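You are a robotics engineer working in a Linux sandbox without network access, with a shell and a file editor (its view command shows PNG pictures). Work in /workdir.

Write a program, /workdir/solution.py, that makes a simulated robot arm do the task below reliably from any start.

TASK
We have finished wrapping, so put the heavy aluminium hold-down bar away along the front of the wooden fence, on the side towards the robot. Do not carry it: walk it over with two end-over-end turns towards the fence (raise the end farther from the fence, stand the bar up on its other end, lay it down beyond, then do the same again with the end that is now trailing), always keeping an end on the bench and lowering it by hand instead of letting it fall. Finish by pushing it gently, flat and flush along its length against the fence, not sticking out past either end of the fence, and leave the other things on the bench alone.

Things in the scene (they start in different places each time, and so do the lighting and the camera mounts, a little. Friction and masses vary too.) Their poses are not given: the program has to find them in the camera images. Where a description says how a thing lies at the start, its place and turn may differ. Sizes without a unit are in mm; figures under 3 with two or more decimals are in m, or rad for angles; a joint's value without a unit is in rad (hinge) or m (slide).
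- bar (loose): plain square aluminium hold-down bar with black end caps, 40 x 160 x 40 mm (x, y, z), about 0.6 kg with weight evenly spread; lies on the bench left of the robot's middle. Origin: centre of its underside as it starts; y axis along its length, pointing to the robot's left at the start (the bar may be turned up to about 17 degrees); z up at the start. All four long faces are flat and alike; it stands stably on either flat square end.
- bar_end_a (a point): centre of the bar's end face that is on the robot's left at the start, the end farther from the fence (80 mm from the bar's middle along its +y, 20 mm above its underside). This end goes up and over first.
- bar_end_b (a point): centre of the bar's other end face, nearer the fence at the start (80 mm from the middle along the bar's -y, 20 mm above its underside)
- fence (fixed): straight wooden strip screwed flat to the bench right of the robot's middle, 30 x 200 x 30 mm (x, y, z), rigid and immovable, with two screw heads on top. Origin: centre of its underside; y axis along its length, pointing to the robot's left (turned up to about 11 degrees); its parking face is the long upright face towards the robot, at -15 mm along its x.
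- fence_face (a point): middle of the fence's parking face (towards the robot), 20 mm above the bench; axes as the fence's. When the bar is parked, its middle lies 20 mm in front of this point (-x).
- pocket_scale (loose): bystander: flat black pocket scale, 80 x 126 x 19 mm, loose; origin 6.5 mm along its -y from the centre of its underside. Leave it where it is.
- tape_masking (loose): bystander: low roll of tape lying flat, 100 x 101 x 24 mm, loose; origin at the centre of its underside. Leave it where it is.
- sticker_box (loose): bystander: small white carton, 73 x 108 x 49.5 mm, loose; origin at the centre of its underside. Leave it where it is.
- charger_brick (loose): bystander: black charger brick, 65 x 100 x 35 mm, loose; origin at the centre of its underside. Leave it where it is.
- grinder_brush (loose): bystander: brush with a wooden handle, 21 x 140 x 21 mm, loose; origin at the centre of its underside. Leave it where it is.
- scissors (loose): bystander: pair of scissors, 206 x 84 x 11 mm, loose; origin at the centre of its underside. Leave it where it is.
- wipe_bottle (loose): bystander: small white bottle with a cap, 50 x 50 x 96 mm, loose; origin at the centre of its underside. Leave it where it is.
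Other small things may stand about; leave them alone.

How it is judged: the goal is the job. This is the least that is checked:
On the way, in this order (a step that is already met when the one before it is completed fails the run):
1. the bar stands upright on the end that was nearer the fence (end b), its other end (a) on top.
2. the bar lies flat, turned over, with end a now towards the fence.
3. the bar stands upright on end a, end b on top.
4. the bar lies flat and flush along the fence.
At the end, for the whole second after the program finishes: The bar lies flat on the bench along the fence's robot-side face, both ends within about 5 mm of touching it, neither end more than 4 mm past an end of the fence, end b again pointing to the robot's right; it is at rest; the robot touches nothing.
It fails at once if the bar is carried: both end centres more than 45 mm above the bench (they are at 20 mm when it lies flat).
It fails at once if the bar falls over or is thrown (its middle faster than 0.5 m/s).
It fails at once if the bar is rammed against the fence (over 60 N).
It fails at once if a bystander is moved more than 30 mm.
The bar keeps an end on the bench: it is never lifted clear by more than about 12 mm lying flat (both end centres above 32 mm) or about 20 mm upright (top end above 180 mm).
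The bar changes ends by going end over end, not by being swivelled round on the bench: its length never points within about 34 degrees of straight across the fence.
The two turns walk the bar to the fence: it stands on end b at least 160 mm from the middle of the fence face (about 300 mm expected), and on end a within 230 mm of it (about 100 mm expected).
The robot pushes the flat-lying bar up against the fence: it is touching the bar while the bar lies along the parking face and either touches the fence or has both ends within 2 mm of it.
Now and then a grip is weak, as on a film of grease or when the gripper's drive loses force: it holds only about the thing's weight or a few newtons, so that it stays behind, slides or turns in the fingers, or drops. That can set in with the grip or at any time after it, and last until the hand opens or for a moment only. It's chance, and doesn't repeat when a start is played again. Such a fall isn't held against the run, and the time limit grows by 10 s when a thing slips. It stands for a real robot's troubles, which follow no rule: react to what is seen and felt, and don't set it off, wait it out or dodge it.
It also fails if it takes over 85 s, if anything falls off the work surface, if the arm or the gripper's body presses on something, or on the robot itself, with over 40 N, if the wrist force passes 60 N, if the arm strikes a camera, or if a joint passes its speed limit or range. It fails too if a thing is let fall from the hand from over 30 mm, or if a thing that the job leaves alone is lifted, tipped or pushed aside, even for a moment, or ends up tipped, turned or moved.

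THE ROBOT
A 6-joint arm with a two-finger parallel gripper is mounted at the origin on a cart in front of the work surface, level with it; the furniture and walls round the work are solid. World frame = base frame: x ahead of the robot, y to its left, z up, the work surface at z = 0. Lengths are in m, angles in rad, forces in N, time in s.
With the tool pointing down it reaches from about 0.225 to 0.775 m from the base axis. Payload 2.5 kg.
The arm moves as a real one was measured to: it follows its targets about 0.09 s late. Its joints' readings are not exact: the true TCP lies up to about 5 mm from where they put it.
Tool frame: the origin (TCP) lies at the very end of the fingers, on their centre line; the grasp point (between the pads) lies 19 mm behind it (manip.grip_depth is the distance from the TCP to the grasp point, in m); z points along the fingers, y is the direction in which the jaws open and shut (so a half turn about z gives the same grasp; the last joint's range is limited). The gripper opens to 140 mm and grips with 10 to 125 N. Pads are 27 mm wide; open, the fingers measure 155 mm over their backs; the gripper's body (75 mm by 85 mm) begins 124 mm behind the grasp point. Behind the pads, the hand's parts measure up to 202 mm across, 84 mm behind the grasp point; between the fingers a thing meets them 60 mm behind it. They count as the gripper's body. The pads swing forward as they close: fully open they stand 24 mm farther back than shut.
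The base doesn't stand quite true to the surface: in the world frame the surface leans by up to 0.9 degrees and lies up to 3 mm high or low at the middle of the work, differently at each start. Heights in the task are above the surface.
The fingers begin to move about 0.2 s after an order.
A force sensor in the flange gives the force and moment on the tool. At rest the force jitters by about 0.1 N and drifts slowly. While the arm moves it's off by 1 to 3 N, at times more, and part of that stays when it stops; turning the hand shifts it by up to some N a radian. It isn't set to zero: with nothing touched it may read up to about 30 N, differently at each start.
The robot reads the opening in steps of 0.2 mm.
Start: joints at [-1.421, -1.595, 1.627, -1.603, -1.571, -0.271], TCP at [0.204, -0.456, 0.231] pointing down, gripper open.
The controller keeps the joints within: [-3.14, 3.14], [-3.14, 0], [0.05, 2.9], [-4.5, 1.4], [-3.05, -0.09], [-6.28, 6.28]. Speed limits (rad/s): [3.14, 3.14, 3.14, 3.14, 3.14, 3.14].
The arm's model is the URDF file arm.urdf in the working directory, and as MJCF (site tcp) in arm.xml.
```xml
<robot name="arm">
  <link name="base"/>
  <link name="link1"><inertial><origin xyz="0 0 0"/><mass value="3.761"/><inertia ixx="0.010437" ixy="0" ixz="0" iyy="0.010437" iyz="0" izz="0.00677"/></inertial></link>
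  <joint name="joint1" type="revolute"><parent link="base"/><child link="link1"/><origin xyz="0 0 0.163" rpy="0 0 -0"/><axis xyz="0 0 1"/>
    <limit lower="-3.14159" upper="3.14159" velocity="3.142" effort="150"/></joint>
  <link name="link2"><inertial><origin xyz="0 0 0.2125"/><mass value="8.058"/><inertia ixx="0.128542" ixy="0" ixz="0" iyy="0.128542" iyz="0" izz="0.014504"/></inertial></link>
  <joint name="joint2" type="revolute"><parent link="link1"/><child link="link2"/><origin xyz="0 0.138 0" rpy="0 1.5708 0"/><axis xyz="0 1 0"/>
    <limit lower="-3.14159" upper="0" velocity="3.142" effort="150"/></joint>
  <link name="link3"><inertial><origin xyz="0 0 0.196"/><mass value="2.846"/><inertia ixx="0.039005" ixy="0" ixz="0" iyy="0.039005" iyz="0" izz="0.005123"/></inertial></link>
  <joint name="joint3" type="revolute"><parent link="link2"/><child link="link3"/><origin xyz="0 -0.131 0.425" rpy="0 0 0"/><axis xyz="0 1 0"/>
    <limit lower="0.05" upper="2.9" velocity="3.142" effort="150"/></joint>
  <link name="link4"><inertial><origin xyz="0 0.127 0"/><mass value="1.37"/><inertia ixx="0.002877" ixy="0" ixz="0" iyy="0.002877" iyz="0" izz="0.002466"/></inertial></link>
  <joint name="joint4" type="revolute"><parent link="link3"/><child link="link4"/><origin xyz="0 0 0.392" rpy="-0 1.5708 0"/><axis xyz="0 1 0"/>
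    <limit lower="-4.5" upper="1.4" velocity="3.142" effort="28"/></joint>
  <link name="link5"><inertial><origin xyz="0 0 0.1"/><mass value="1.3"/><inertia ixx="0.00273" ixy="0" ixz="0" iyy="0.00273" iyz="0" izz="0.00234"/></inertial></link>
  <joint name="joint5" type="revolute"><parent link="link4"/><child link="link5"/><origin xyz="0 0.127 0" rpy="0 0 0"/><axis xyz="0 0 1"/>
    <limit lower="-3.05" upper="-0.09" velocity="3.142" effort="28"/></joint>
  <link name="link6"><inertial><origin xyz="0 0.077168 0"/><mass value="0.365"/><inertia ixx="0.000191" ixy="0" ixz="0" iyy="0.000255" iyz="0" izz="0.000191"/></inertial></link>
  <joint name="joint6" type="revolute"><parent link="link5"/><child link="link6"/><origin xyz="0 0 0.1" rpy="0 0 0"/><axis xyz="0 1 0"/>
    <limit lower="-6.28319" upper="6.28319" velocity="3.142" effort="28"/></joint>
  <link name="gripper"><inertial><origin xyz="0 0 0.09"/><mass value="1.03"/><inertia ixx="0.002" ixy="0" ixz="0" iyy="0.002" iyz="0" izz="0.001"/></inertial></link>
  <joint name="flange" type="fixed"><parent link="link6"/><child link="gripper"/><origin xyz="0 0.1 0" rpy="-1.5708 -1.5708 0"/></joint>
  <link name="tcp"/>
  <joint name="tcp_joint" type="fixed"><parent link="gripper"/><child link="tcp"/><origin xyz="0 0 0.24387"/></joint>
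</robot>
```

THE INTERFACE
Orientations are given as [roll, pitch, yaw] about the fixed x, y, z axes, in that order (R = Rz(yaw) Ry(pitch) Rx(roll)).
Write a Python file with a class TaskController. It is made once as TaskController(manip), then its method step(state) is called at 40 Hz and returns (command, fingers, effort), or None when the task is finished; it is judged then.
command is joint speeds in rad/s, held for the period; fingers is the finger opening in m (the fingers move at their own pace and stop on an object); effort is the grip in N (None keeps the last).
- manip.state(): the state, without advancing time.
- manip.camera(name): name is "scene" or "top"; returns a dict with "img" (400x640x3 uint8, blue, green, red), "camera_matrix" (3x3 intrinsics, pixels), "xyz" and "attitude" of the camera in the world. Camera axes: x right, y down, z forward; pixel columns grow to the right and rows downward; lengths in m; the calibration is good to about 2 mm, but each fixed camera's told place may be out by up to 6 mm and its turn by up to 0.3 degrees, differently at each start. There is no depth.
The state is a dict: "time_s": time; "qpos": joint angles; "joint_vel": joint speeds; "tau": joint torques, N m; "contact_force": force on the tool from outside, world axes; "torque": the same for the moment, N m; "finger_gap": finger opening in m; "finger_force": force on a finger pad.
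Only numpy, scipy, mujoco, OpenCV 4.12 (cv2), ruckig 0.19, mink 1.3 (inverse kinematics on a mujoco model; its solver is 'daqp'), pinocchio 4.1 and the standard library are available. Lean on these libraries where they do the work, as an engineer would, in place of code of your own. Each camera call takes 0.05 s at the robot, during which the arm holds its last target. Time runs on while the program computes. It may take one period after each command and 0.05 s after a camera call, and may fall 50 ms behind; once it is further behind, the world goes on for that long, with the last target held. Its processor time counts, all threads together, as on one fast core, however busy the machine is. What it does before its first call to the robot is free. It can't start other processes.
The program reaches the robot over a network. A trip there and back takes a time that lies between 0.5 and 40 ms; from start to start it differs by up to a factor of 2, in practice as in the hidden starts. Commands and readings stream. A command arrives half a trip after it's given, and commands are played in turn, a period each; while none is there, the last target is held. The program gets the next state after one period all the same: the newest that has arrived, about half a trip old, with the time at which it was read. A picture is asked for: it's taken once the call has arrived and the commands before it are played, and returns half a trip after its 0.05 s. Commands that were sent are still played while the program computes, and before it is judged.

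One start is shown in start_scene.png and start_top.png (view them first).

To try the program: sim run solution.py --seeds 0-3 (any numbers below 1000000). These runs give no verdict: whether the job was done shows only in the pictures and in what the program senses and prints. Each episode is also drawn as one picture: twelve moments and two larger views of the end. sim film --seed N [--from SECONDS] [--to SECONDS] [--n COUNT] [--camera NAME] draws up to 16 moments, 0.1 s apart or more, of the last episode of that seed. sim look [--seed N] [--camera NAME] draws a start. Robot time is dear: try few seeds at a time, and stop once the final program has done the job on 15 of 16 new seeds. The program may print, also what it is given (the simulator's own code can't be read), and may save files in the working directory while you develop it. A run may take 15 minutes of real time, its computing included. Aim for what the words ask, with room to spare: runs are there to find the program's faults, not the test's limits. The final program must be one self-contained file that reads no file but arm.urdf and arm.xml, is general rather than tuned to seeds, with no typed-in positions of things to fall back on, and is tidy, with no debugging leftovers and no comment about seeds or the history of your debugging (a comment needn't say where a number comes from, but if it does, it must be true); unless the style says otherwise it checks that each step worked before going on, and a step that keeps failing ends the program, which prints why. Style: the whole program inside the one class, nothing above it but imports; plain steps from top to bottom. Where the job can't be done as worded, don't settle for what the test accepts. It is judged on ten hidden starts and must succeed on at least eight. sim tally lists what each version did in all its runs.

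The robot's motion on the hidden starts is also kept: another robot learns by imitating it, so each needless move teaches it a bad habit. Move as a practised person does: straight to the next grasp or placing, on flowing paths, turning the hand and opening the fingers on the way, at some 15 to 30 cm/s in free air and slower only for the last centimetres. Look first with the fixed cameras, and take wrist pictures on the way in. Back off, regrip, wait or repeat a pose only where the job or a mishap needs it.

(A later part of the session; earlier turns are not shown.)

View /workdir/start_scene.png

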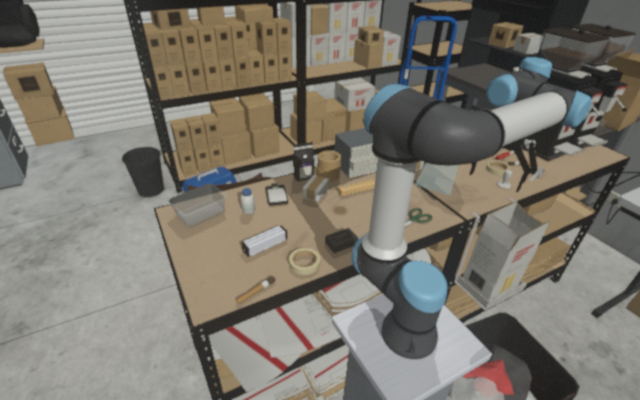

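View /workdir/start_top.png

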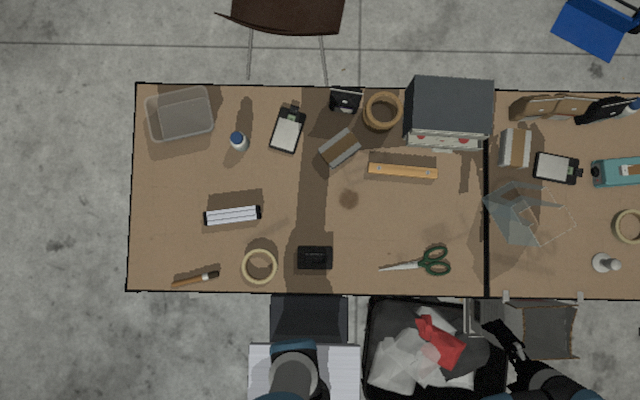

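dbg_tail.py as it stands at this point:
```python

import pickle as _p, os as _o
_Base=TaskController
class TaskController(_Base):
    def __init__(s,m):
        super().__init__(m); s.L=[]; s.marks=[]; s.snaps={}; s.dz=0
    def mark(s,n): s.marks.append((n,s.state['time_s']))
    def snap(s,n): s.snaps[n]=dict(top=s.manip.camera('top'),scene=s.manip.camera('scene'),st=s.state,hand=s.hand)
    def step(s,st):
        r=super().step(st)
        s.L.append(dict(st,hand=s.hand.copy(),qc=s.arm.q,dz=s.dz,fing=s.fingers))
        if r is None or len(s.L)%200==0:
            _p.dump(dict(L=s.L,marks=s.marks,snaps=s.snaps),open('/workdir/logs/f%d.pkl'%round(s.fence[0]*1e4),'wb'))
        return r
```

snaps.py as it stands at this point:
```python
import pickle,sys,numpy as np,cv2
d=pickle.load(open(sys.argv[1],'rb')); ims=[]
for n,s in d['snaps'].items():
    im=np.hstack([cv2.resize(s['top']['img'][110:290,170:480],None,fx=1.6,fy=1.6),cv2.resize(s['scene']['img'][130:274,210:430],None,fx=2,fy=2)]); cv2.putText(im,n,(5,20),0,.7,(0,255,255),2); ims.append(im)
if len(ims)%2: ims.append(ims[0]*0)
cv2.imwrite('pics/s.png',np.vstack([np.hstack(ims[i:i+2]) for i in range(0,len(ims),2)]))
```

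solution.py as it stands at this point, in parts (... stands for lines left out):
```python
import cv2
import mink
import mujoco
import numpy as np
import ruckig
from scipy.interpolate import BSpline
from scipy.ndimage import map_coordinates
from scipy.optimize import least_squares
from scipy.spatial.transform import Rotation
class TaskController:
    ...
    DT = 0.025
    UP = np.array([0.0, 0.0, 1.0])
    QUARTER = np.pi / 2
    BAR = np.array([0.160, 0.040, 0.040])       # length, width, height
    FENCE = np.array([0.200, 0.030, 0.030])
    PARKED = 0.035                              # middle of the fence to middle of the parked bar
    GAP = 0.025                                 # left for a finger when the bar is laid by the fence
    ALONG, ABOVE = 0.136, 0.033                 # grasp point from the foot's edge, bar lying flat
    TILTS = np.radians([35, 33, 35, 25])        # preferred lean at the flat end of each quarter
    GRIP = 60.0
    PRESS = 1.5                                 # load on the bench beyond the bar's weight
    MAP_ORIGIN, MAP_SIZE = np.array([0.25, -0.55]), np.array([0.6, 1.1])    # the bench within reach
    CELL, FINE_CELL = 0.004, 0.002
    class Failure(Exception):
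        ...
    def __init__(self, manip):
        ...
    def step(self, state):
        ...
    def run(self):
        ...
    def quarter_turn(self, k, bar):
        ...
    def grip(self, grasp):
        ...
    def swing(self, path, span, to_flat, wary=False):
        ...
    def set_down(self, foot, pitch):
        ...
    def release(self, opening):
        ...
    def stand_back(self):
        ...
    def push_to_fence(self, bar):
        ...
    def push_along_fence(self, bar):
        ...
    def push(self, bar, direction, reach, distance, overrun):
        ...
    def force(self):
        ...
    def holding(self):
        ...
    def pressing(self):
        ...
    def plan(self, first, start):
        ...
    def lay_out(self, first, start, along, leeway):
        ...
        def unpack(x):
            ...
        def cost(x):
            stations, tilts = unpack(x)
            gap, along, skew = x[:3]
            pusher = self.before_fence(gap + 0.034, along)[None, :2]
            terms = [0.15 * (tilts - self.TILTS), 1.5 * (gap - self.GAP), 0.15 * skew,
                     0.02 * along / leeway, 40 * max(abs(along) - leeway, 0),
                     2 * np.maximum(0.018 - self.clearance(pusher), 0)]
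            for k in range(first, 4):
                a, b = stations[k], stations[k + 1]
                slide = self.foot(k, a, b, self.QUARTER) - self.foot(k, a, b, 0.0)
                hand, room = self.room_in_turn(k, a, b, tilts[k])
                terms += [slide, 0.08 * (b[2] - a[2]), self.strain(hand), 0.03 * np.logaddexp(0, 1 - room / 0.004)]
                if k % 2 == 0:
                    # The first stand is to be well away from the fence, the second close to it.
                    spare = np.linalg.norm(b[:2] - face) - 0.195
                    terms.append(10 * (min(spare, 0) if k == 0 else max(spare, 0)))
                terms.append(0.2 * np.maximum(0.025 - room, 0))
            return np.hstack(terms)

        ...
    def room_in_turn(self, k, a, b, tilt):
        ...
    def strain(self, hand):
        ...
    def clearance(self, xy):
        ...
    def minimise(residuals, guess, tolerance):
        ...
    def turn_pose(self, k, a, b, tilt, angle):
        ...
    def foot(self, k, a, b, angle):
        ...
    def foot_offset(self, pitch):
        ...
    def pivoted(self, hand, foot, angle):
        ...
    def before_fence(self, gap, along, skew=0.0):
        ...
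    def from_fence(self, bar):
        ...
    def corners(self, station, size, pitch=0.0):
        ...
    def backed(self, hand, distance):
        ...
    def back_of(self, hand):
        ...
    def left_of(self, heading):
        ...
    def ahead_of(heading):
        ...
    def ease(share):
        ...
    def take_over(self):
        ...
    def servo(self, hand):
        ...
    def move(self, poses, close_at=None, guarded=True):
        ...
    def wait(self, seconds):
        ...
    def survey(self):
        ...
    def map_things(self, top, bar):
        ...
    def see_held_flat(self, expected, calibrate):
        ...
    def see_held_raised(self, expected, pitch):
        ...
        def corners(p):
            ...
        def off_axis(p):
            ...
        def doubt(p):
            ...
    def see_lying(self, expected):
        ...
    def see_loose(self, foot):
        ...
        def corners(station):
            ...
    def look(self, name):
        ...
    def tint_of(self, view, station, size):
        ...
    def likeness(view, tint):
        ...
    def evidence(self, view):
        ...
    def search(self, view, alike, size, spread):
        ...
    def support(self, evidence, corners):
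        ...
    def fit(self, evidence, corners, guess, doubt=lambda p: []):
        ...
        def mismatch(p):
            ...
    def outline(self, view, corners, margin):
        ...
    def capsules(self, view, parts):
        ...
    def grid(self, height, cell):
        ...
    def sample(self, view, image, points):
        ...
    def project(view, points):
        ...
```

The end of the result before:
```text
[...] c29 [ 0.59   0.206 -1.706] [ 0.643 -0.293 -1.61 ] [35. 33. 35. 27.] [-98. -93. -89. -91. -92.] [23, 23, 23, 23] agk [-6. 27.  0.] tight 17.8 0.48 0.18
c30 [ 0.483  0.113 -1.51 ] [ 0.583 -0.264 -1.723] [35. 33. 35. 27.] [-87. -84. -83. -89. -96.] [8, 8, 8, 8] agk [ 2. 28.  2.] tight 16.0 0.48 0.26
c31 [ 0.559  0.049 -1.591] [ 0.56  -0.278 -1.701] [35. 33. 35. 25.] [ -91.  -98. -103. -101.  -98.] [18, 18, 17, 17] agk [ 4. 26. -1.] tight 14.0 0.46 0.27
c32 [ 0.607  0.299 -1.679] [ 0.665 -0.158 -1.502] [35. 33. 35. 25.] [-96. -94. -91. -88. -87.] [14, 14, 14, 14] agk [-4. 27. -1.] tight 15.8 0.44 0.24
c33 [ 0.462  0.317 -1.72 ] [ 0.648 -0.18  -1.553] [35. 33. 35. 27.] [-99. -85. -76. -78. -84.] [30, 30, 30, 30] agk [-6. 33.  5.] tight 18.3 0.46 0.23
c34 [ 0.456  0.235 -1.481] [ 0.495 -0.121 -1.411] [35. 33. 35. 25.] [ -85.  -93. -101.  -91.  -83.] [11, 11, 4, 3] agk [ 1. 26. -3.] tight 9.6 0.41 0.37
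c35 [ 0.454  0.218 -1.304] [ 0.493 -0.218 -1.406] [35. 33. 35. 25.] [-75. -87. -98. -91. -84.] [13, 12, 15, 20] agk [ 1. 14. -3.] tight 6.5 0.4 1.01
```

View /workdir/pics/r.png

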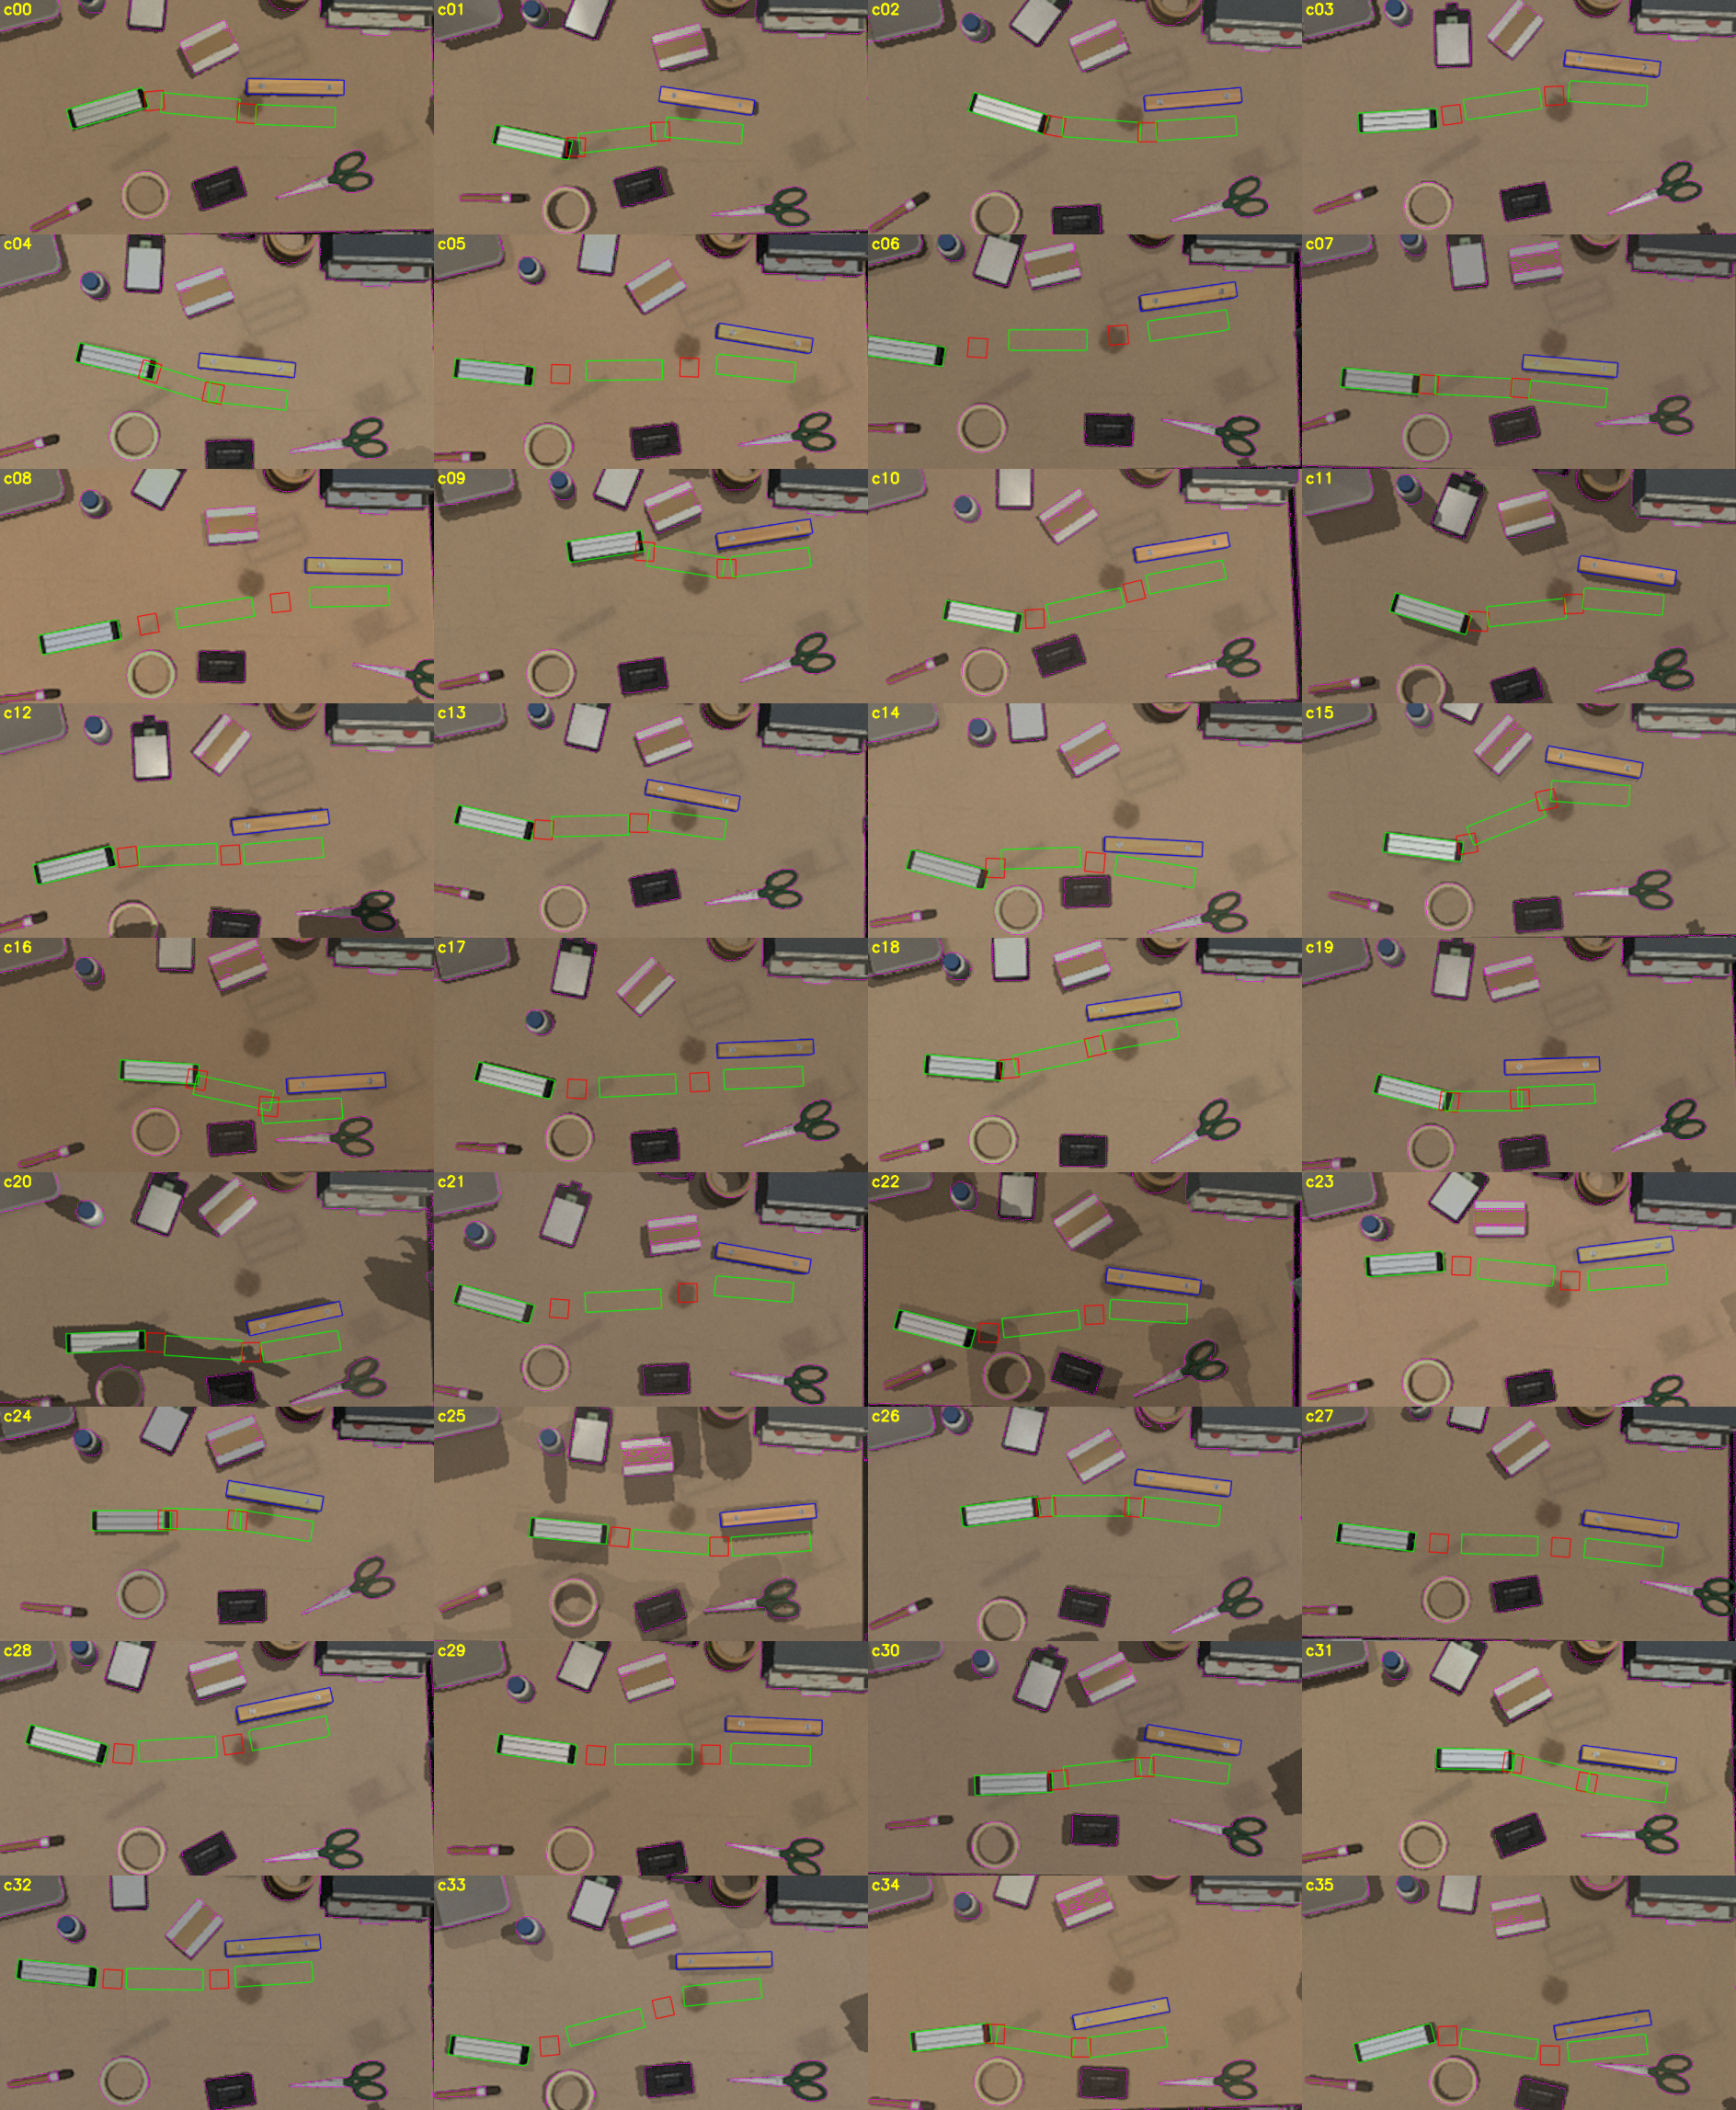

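```bash
cd /workdir; sed -i 's|0.02 \* along / leeway|0.0005 * along / leeway ** 2|' solution.py; cat > dbg_tail.py <<'E'

import pickle as _p
_Base=TaskController
class TaskController(_Base):
    def __init__(s,m):
        super().__init__(m); s.L=[]; s.marks=[]; s.snaps={}
        np.set_printoptions(precision=3,suppress=True,linewidth=200)
    def mark(s,n): s.marks.append((n,s.state['time_s']))
    def look(s,n):
        v=super().look(n); s.snaps['%d%s'%(len(s.snaps),n)]=dict(v={k:v[k] for k in ('img','xyz','attitude','camera_matrix','axes','name')},st=s.state,hand=s.hand,q=s.arm.q,shift=s.shift); return v
    def note(s,c): 
        for k in list(s.snaps)[-2:]: s.snaps[k].setdefault('box',c)
    def see_held_flat(s,e,calibrate):
        r=super().see_held_flat(e,calibrate); s.note(s.corners(r,s.BAR)); print('%.1f flat'%s.state['time_s'],((r-e)*1e3).round(1)[:2],'shift',(s.shift*1e3).round(1),'z %.1f'%(s.hand[2]*1e3)); return r
    def see_held_raised(s,e,p):
        r=super().see_held_raised(e,p); s.note(s.corners(r[0],s.BAR,r[1])); print('%.1f raised'%s.state['time_s'],((r[0]-e)*1e3).round(1)[:2],'pitch %.1f exp %.1f'%(np.degrees(r[1]),np.degrees(p)),'z %.1f'%(s.hand[2]*1e3)); return r
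    def see_lying(s,e):
        r=super().see_lying(e); s.note(s.corners(r,s.BAR)); print('%.1f lying'%s.state['time_s'],(np.array(s.from_fence(r))*[1e3,1e3,57.3]).round(1)); return r
    def see_loose(s,e):
        r=super().see_loose(e); s.note(s.corners(r[0],s.BAR,r[1]*s.QUARTER)); print('%.1f loose'%s.state['time_s'],r); return r
    def grip(s,g): s.mark('grip'); return super().grip(g)
    def swing(s,*a,**k): s.mark('swing'); return super().swing(*a,**k)
    def release(s,g): s.mark('rel'); return super().release(g)
    def push(s,*a,**k): s.mark('push'); return super().push(*a,**k)
    def step(s,st):
        r=super().step(st)
        s.L.append(dict(st,hand=s.hand.copy(),qc=s.arm.q,dz=s.pressing()/1e3,fing=s.fingers))
        if r is None:
            s.snaps['end']=dict(v=dict(s.manip.camera('top')))
            f='/workdir/logs/f%d.pkl'%round(s.fence[0]*1e4); 
            a,b=[np.float32(cv2.GaussianBlur(s.snaps[k]['v']['img'],(3,3),0)) for k in ('0top','end')]
            print(f)
            _p.dump(dict(L=s.L,marks=s.marks,snaps=s.snaps,fence=s.fence,route=s.route),open(f,'wb'))
        return r
E
cat > snaps.py <<'E'
import pickle,sys,numpy as np,cv2
from solution import TaskController as T
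ims=[]
for f in sys.argv[1:]:
  d=pickle.load(open(f,'rb'))
  for n,s in list(d['snaps'].items())[2:-1]:
    v=s['v']; im=cv2.resize(v['img'],None,fx=2,fy=2,interpolation=cv2.INTER_CUBIC)
    h=cv2.convexHull(T.project(v,s['box'])*2+.5); cv2.polylines(im,[np.int32(h*16)],True,(0,255,0),1,cv2.LINE_AA,4)
    x,y=np.int32(h[:,0].mean(0)); im=im[y-100:y+100,x-118:x+118].copy(); cv2.putText(im,f[-8:-4]+' '+n,(5,20),0,.5,(0,255,255),1); ims.append(im)
while len(ims)%8: ims.append(ims[0]*0)
cv2.imwrite('pics/s.png',np.vstack([np.hstack(ims[i:i+8]) for i in range(0,len(ims),8)]))
E
cat solution.py dbg_tail.py > dbg.py; rm logs/*; time sim run dbg.py --seeds 2,14,16,35
```

```text
seed 2: stopped at 25.37 s: the program stopped with an error, or used up its computing time (25.37 s, 0.25 s of it while the program computed)
  peaks (forces smoothed over 0.04 s; joint_speed as a share of its limit): {'wrist_N': 18.13, 'joint_speed': 0.54}
  printed:
    Traceback (most recent call last):
      File "/workdir/dbg.py", line 752, in step
        r=super().step(st)
      File "/workdir/dbg.py", line 56, in step
        return next(self.script, None)
      File "/workdir/dbg.py", line 82, in run
        touched = yield from self.push_to_fence(bar)
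                  ^^^^^^^^^^^^^^^^^^^^^^^^^^^^^^^^^^
      File "/workdir/dbg.py", line 229, in push_to_fence
        return (yield from self.push(bar, self.left_of(self.fence[2]), reach, gap, overrun=0.015))
                ^^^^^^^^^^^^^^^^^^^^^^^^^^^^^^^^^^^^^^^^^^^^^^^^^^^^^^^^^^^^^^^^^^^^^^^^^^^^^^^^^
      File "/workdir/dbg.py", line 262, in push
        away = self.hand - np.r_[0.08 * self.left_of(self.fence[2]), -0.09, 0, 0]
               ~~~~~~~~~~^~~~~~~~~~~~~~~~~~~~~~~~~~~~~~~~~~~~~~~~~~~~~~~~~~~~~~~~
    ValueError: operands could not be broadcast together with shapes (5,) (6,) 
    4.4 flat [ 2.1 -0.9] shift [-2.1  0.9] z 33.0
    6.7 raised [0. 0.] pitch 90.2 exp 90.0 z 139.5
    11.7 flat [-0.  -0.8] shift [-2.1  1.7] z 38.7
    13.7 flat [ 0.4 -0.3] shift [-2.5  1.9] z 33.0
    15.9 raised [0. 0.] pitch 90.4 exp 90.0 z 136.4
    21.7 flat [-0.3  2.7] shift [-2.2 -0.7] z 31.4
seed 14: stopped at 25.48 s: the program stopped with an error, or used up its computing time (25.48 s, 0.18 s of it while the program computed)
  peaks (forces smoothed over 0.04 s; joint_speed as a share of its limit): {'wrist_N': 13.85, 'joint_speed': 0.54}
  printed:
    Traceback (most recent call last):
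      File "/workdir/dbg.py", line 752, in step
        r=super().step(st)
      File "/workdir/dbg.py", line 56, in step
        return next(self.script, None)
      File "/workdir/dbg.py", line 82, in run
        touched = yield from self.push_to_fence(bar)
                  ^^^^^^^^^^^^^^^^^^^^^^^^^^^^^^^^^^
      File "/workdir/dbg.py", line 229, in push_to_fence
        return (yield from self.push(bar, self.left_of(self.fence[2]), reach, gap, overrun=0.015))
                ^^^^^^^^^^^^^^^^^^^^^^^^^^^^^^^^^^^^^^^^^^^^^^^^^^^^^^^^^^^^^^^^^^^^^^^^^^^^^^^^^
      File "/workdir/dbg.py", line 262, in push
        away = self.hand - np.r_[0.08 * self.left_of(self.fence[2]), -0.09, 0, 0]
               ~~~~~~~~~~^~~~~~~~~~~~~~~~~~~~~~~~~~~~~~~~~~~~~~~~~~~~~~~~~~~~~~~~
    ValueError: operands could not be broadcast together with shapes (5,) (6,) 
    4.4 flat [-1.2  0.2] shift [ 1.2 -0.2] z 33.0
    6.6 raised [0. 0.] pitch 90.6 exp 90.0 z 138.4
    12.5 flat [-2.4  5.8] shift [ 3.5 -6. ] z 30.3
    14.5 flat [-0.3  0.7] shift [ 3.9 -6.7] z 33.0
    16.6 raised [0. 0.] pitch 88.8 exp 90.0 z 133.6
    22.0 flat [ 0.3 -0.3] shift [ 3.6 -6.4] z 34.2
seed 16: stopped at 24.69 s: the program stopped with an error, or used up its computing time (24.69 s, 0.28 s of it while the program computed)
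  peaks (forces smoothed over 0.04 s; joint_speed as a share of its limit): {'wrist_N': 19.14, 'joint_speed': 0.55}
  printed:
    Traceback (most recent call last):
      File "/workdir/dbg.py", line 752, in step
        r=super().step(st)
      File "/workdir/dbg.py", line 56, in step
        return next(self.script, None)
      File "/workdir/dbg.py", line 82, in run
        touched = yield from self.push_to_fence(bar)
                  ^^^^^^^^^^^^^^^^^^^^^^^^^^^^^^^^^^
      File "/workdir/dbg.py", line 229, in push_to_fence
        return (yield from self.push(bar, self.left_of(self.fence[2]), reach, gap, overrun=0.015))
                ^^^^^^^^^^^^^^^^^^^^^^^^^^^^^^^^^^^^^^^^^^^^^^^^^^^^^^^^^^^^^^^^^^^^^^^^^^^^^^^^^
      File "/workdir/dbg.py", line 262, in push
        away = self.hand - np.r_[0.08 * self.left_of(self.fence[2]), -0.09, 0, 0]
               ~~~~~~~~~~^~~~~~~~~~~~~~~~~~~~~~~~~~~~~~~~~~~~~~~~~~~~~~~~~~~~~~~~
    ValueError: operands could not be broadcast together with shapes (5,) (6,) 
    4.5 flat [-1.6  0.8] shift [ 1.6 -0.8] z 33.0
    6.6 raised [0. 0.] pitch 91.2 exp 90.0 z 130.4
    12.0 flat [-2.3 -9.2] shift [3.9 8.4] z 35.7
    14.0 flat [-0.6  0.2] shift [4.4 8.2] z 33.0
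    16.2 raised [0. 0.] pitch 88.1 exp 90.0 z 140.9
    21.2 flat [ 0.1 -1.7] shift [4.4 9.9] z 40.0
seed 35: stopped at 25.44 s: the program stopped with an error, or used up its computing time (25.44 s, 0.78 s of it while the program computed)
  peaks (forces smoothed over 0.04 s; joint_speed as a share of its limit): {'wrist_N': 18.36, 'joint_speed': 0.55}
  printed:
    Traceback (most recent call last):
      File "/workdir/dbg.py", line 752, in step
        r=super().step(st)
      File "/workdir/dbg.py", line 56, in step
        return next(self.script, None)
      File "/workdir/dbg.py", line 82, in run
        touched = yield from self.push_to_fence(bar)
                  ^^^^^^^^^^^^^^^^^^^^^^^^^^^^^^^^^^
      File "/workdir/dbg.py", line 229, in push_to_fence
        return (yield from self.push(bar, self.left_of(self.fence[2]), reach, gap, overrun=0.015))
                ^^^^^^^^^^^^^^^^^^^^^^^^^^^^^^^^^^^^^^^^^^^^^^^^^^^^^^^^^^^^^^^^^^^^^^^^^^^^^^^^^
      File "/workdir/dbg.py", line 262, in push
        away = self.hand - np.r_[0.08 * self.left_of(self.fence[2]), -0.09, 0, 0]
               ~~~~~~~~~~^~~~~~~~~~~~~~~~~~~~~~~~~~~~~~~~~~~~~~~~~~~~~~~~~~~~~~~~
    ValueError: operands could not be broadcast together with shapes (5,) (6,) 
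    4.8 flat [-1.8  1.1] shift [ 1.8 -1.1] z 33.0
    7.0 raised [0. 0.] pitch 91.3 exp 90.0 z 138.1
    12.3 flat [-1.9 -3.9] shift [3.8 2.7] z 36.5
    14.3 flat [-0.5  2.8] shift [ 4.2 -0. ] z 33.0
    16.5 raised [0. 0.] pitch 89.1 exp 90.0 z 137.3
    22.1 flat [-0.5 -1.4] shift [4.7 1.3] z 33.5
seed 2 drawn, picture: /workdir/pics/film_42_2.png
seed 14 drawn, picture: /workdir/pics/film_42_14.png
seed 16 drawn, picture: /workdir/pics/film_42_16.png
seed 35 drawn, picture: /workdir/pics/film_42_35.png
4 run

real	1m42.549s
user	0m0.049s
sys	0m0.022s
```

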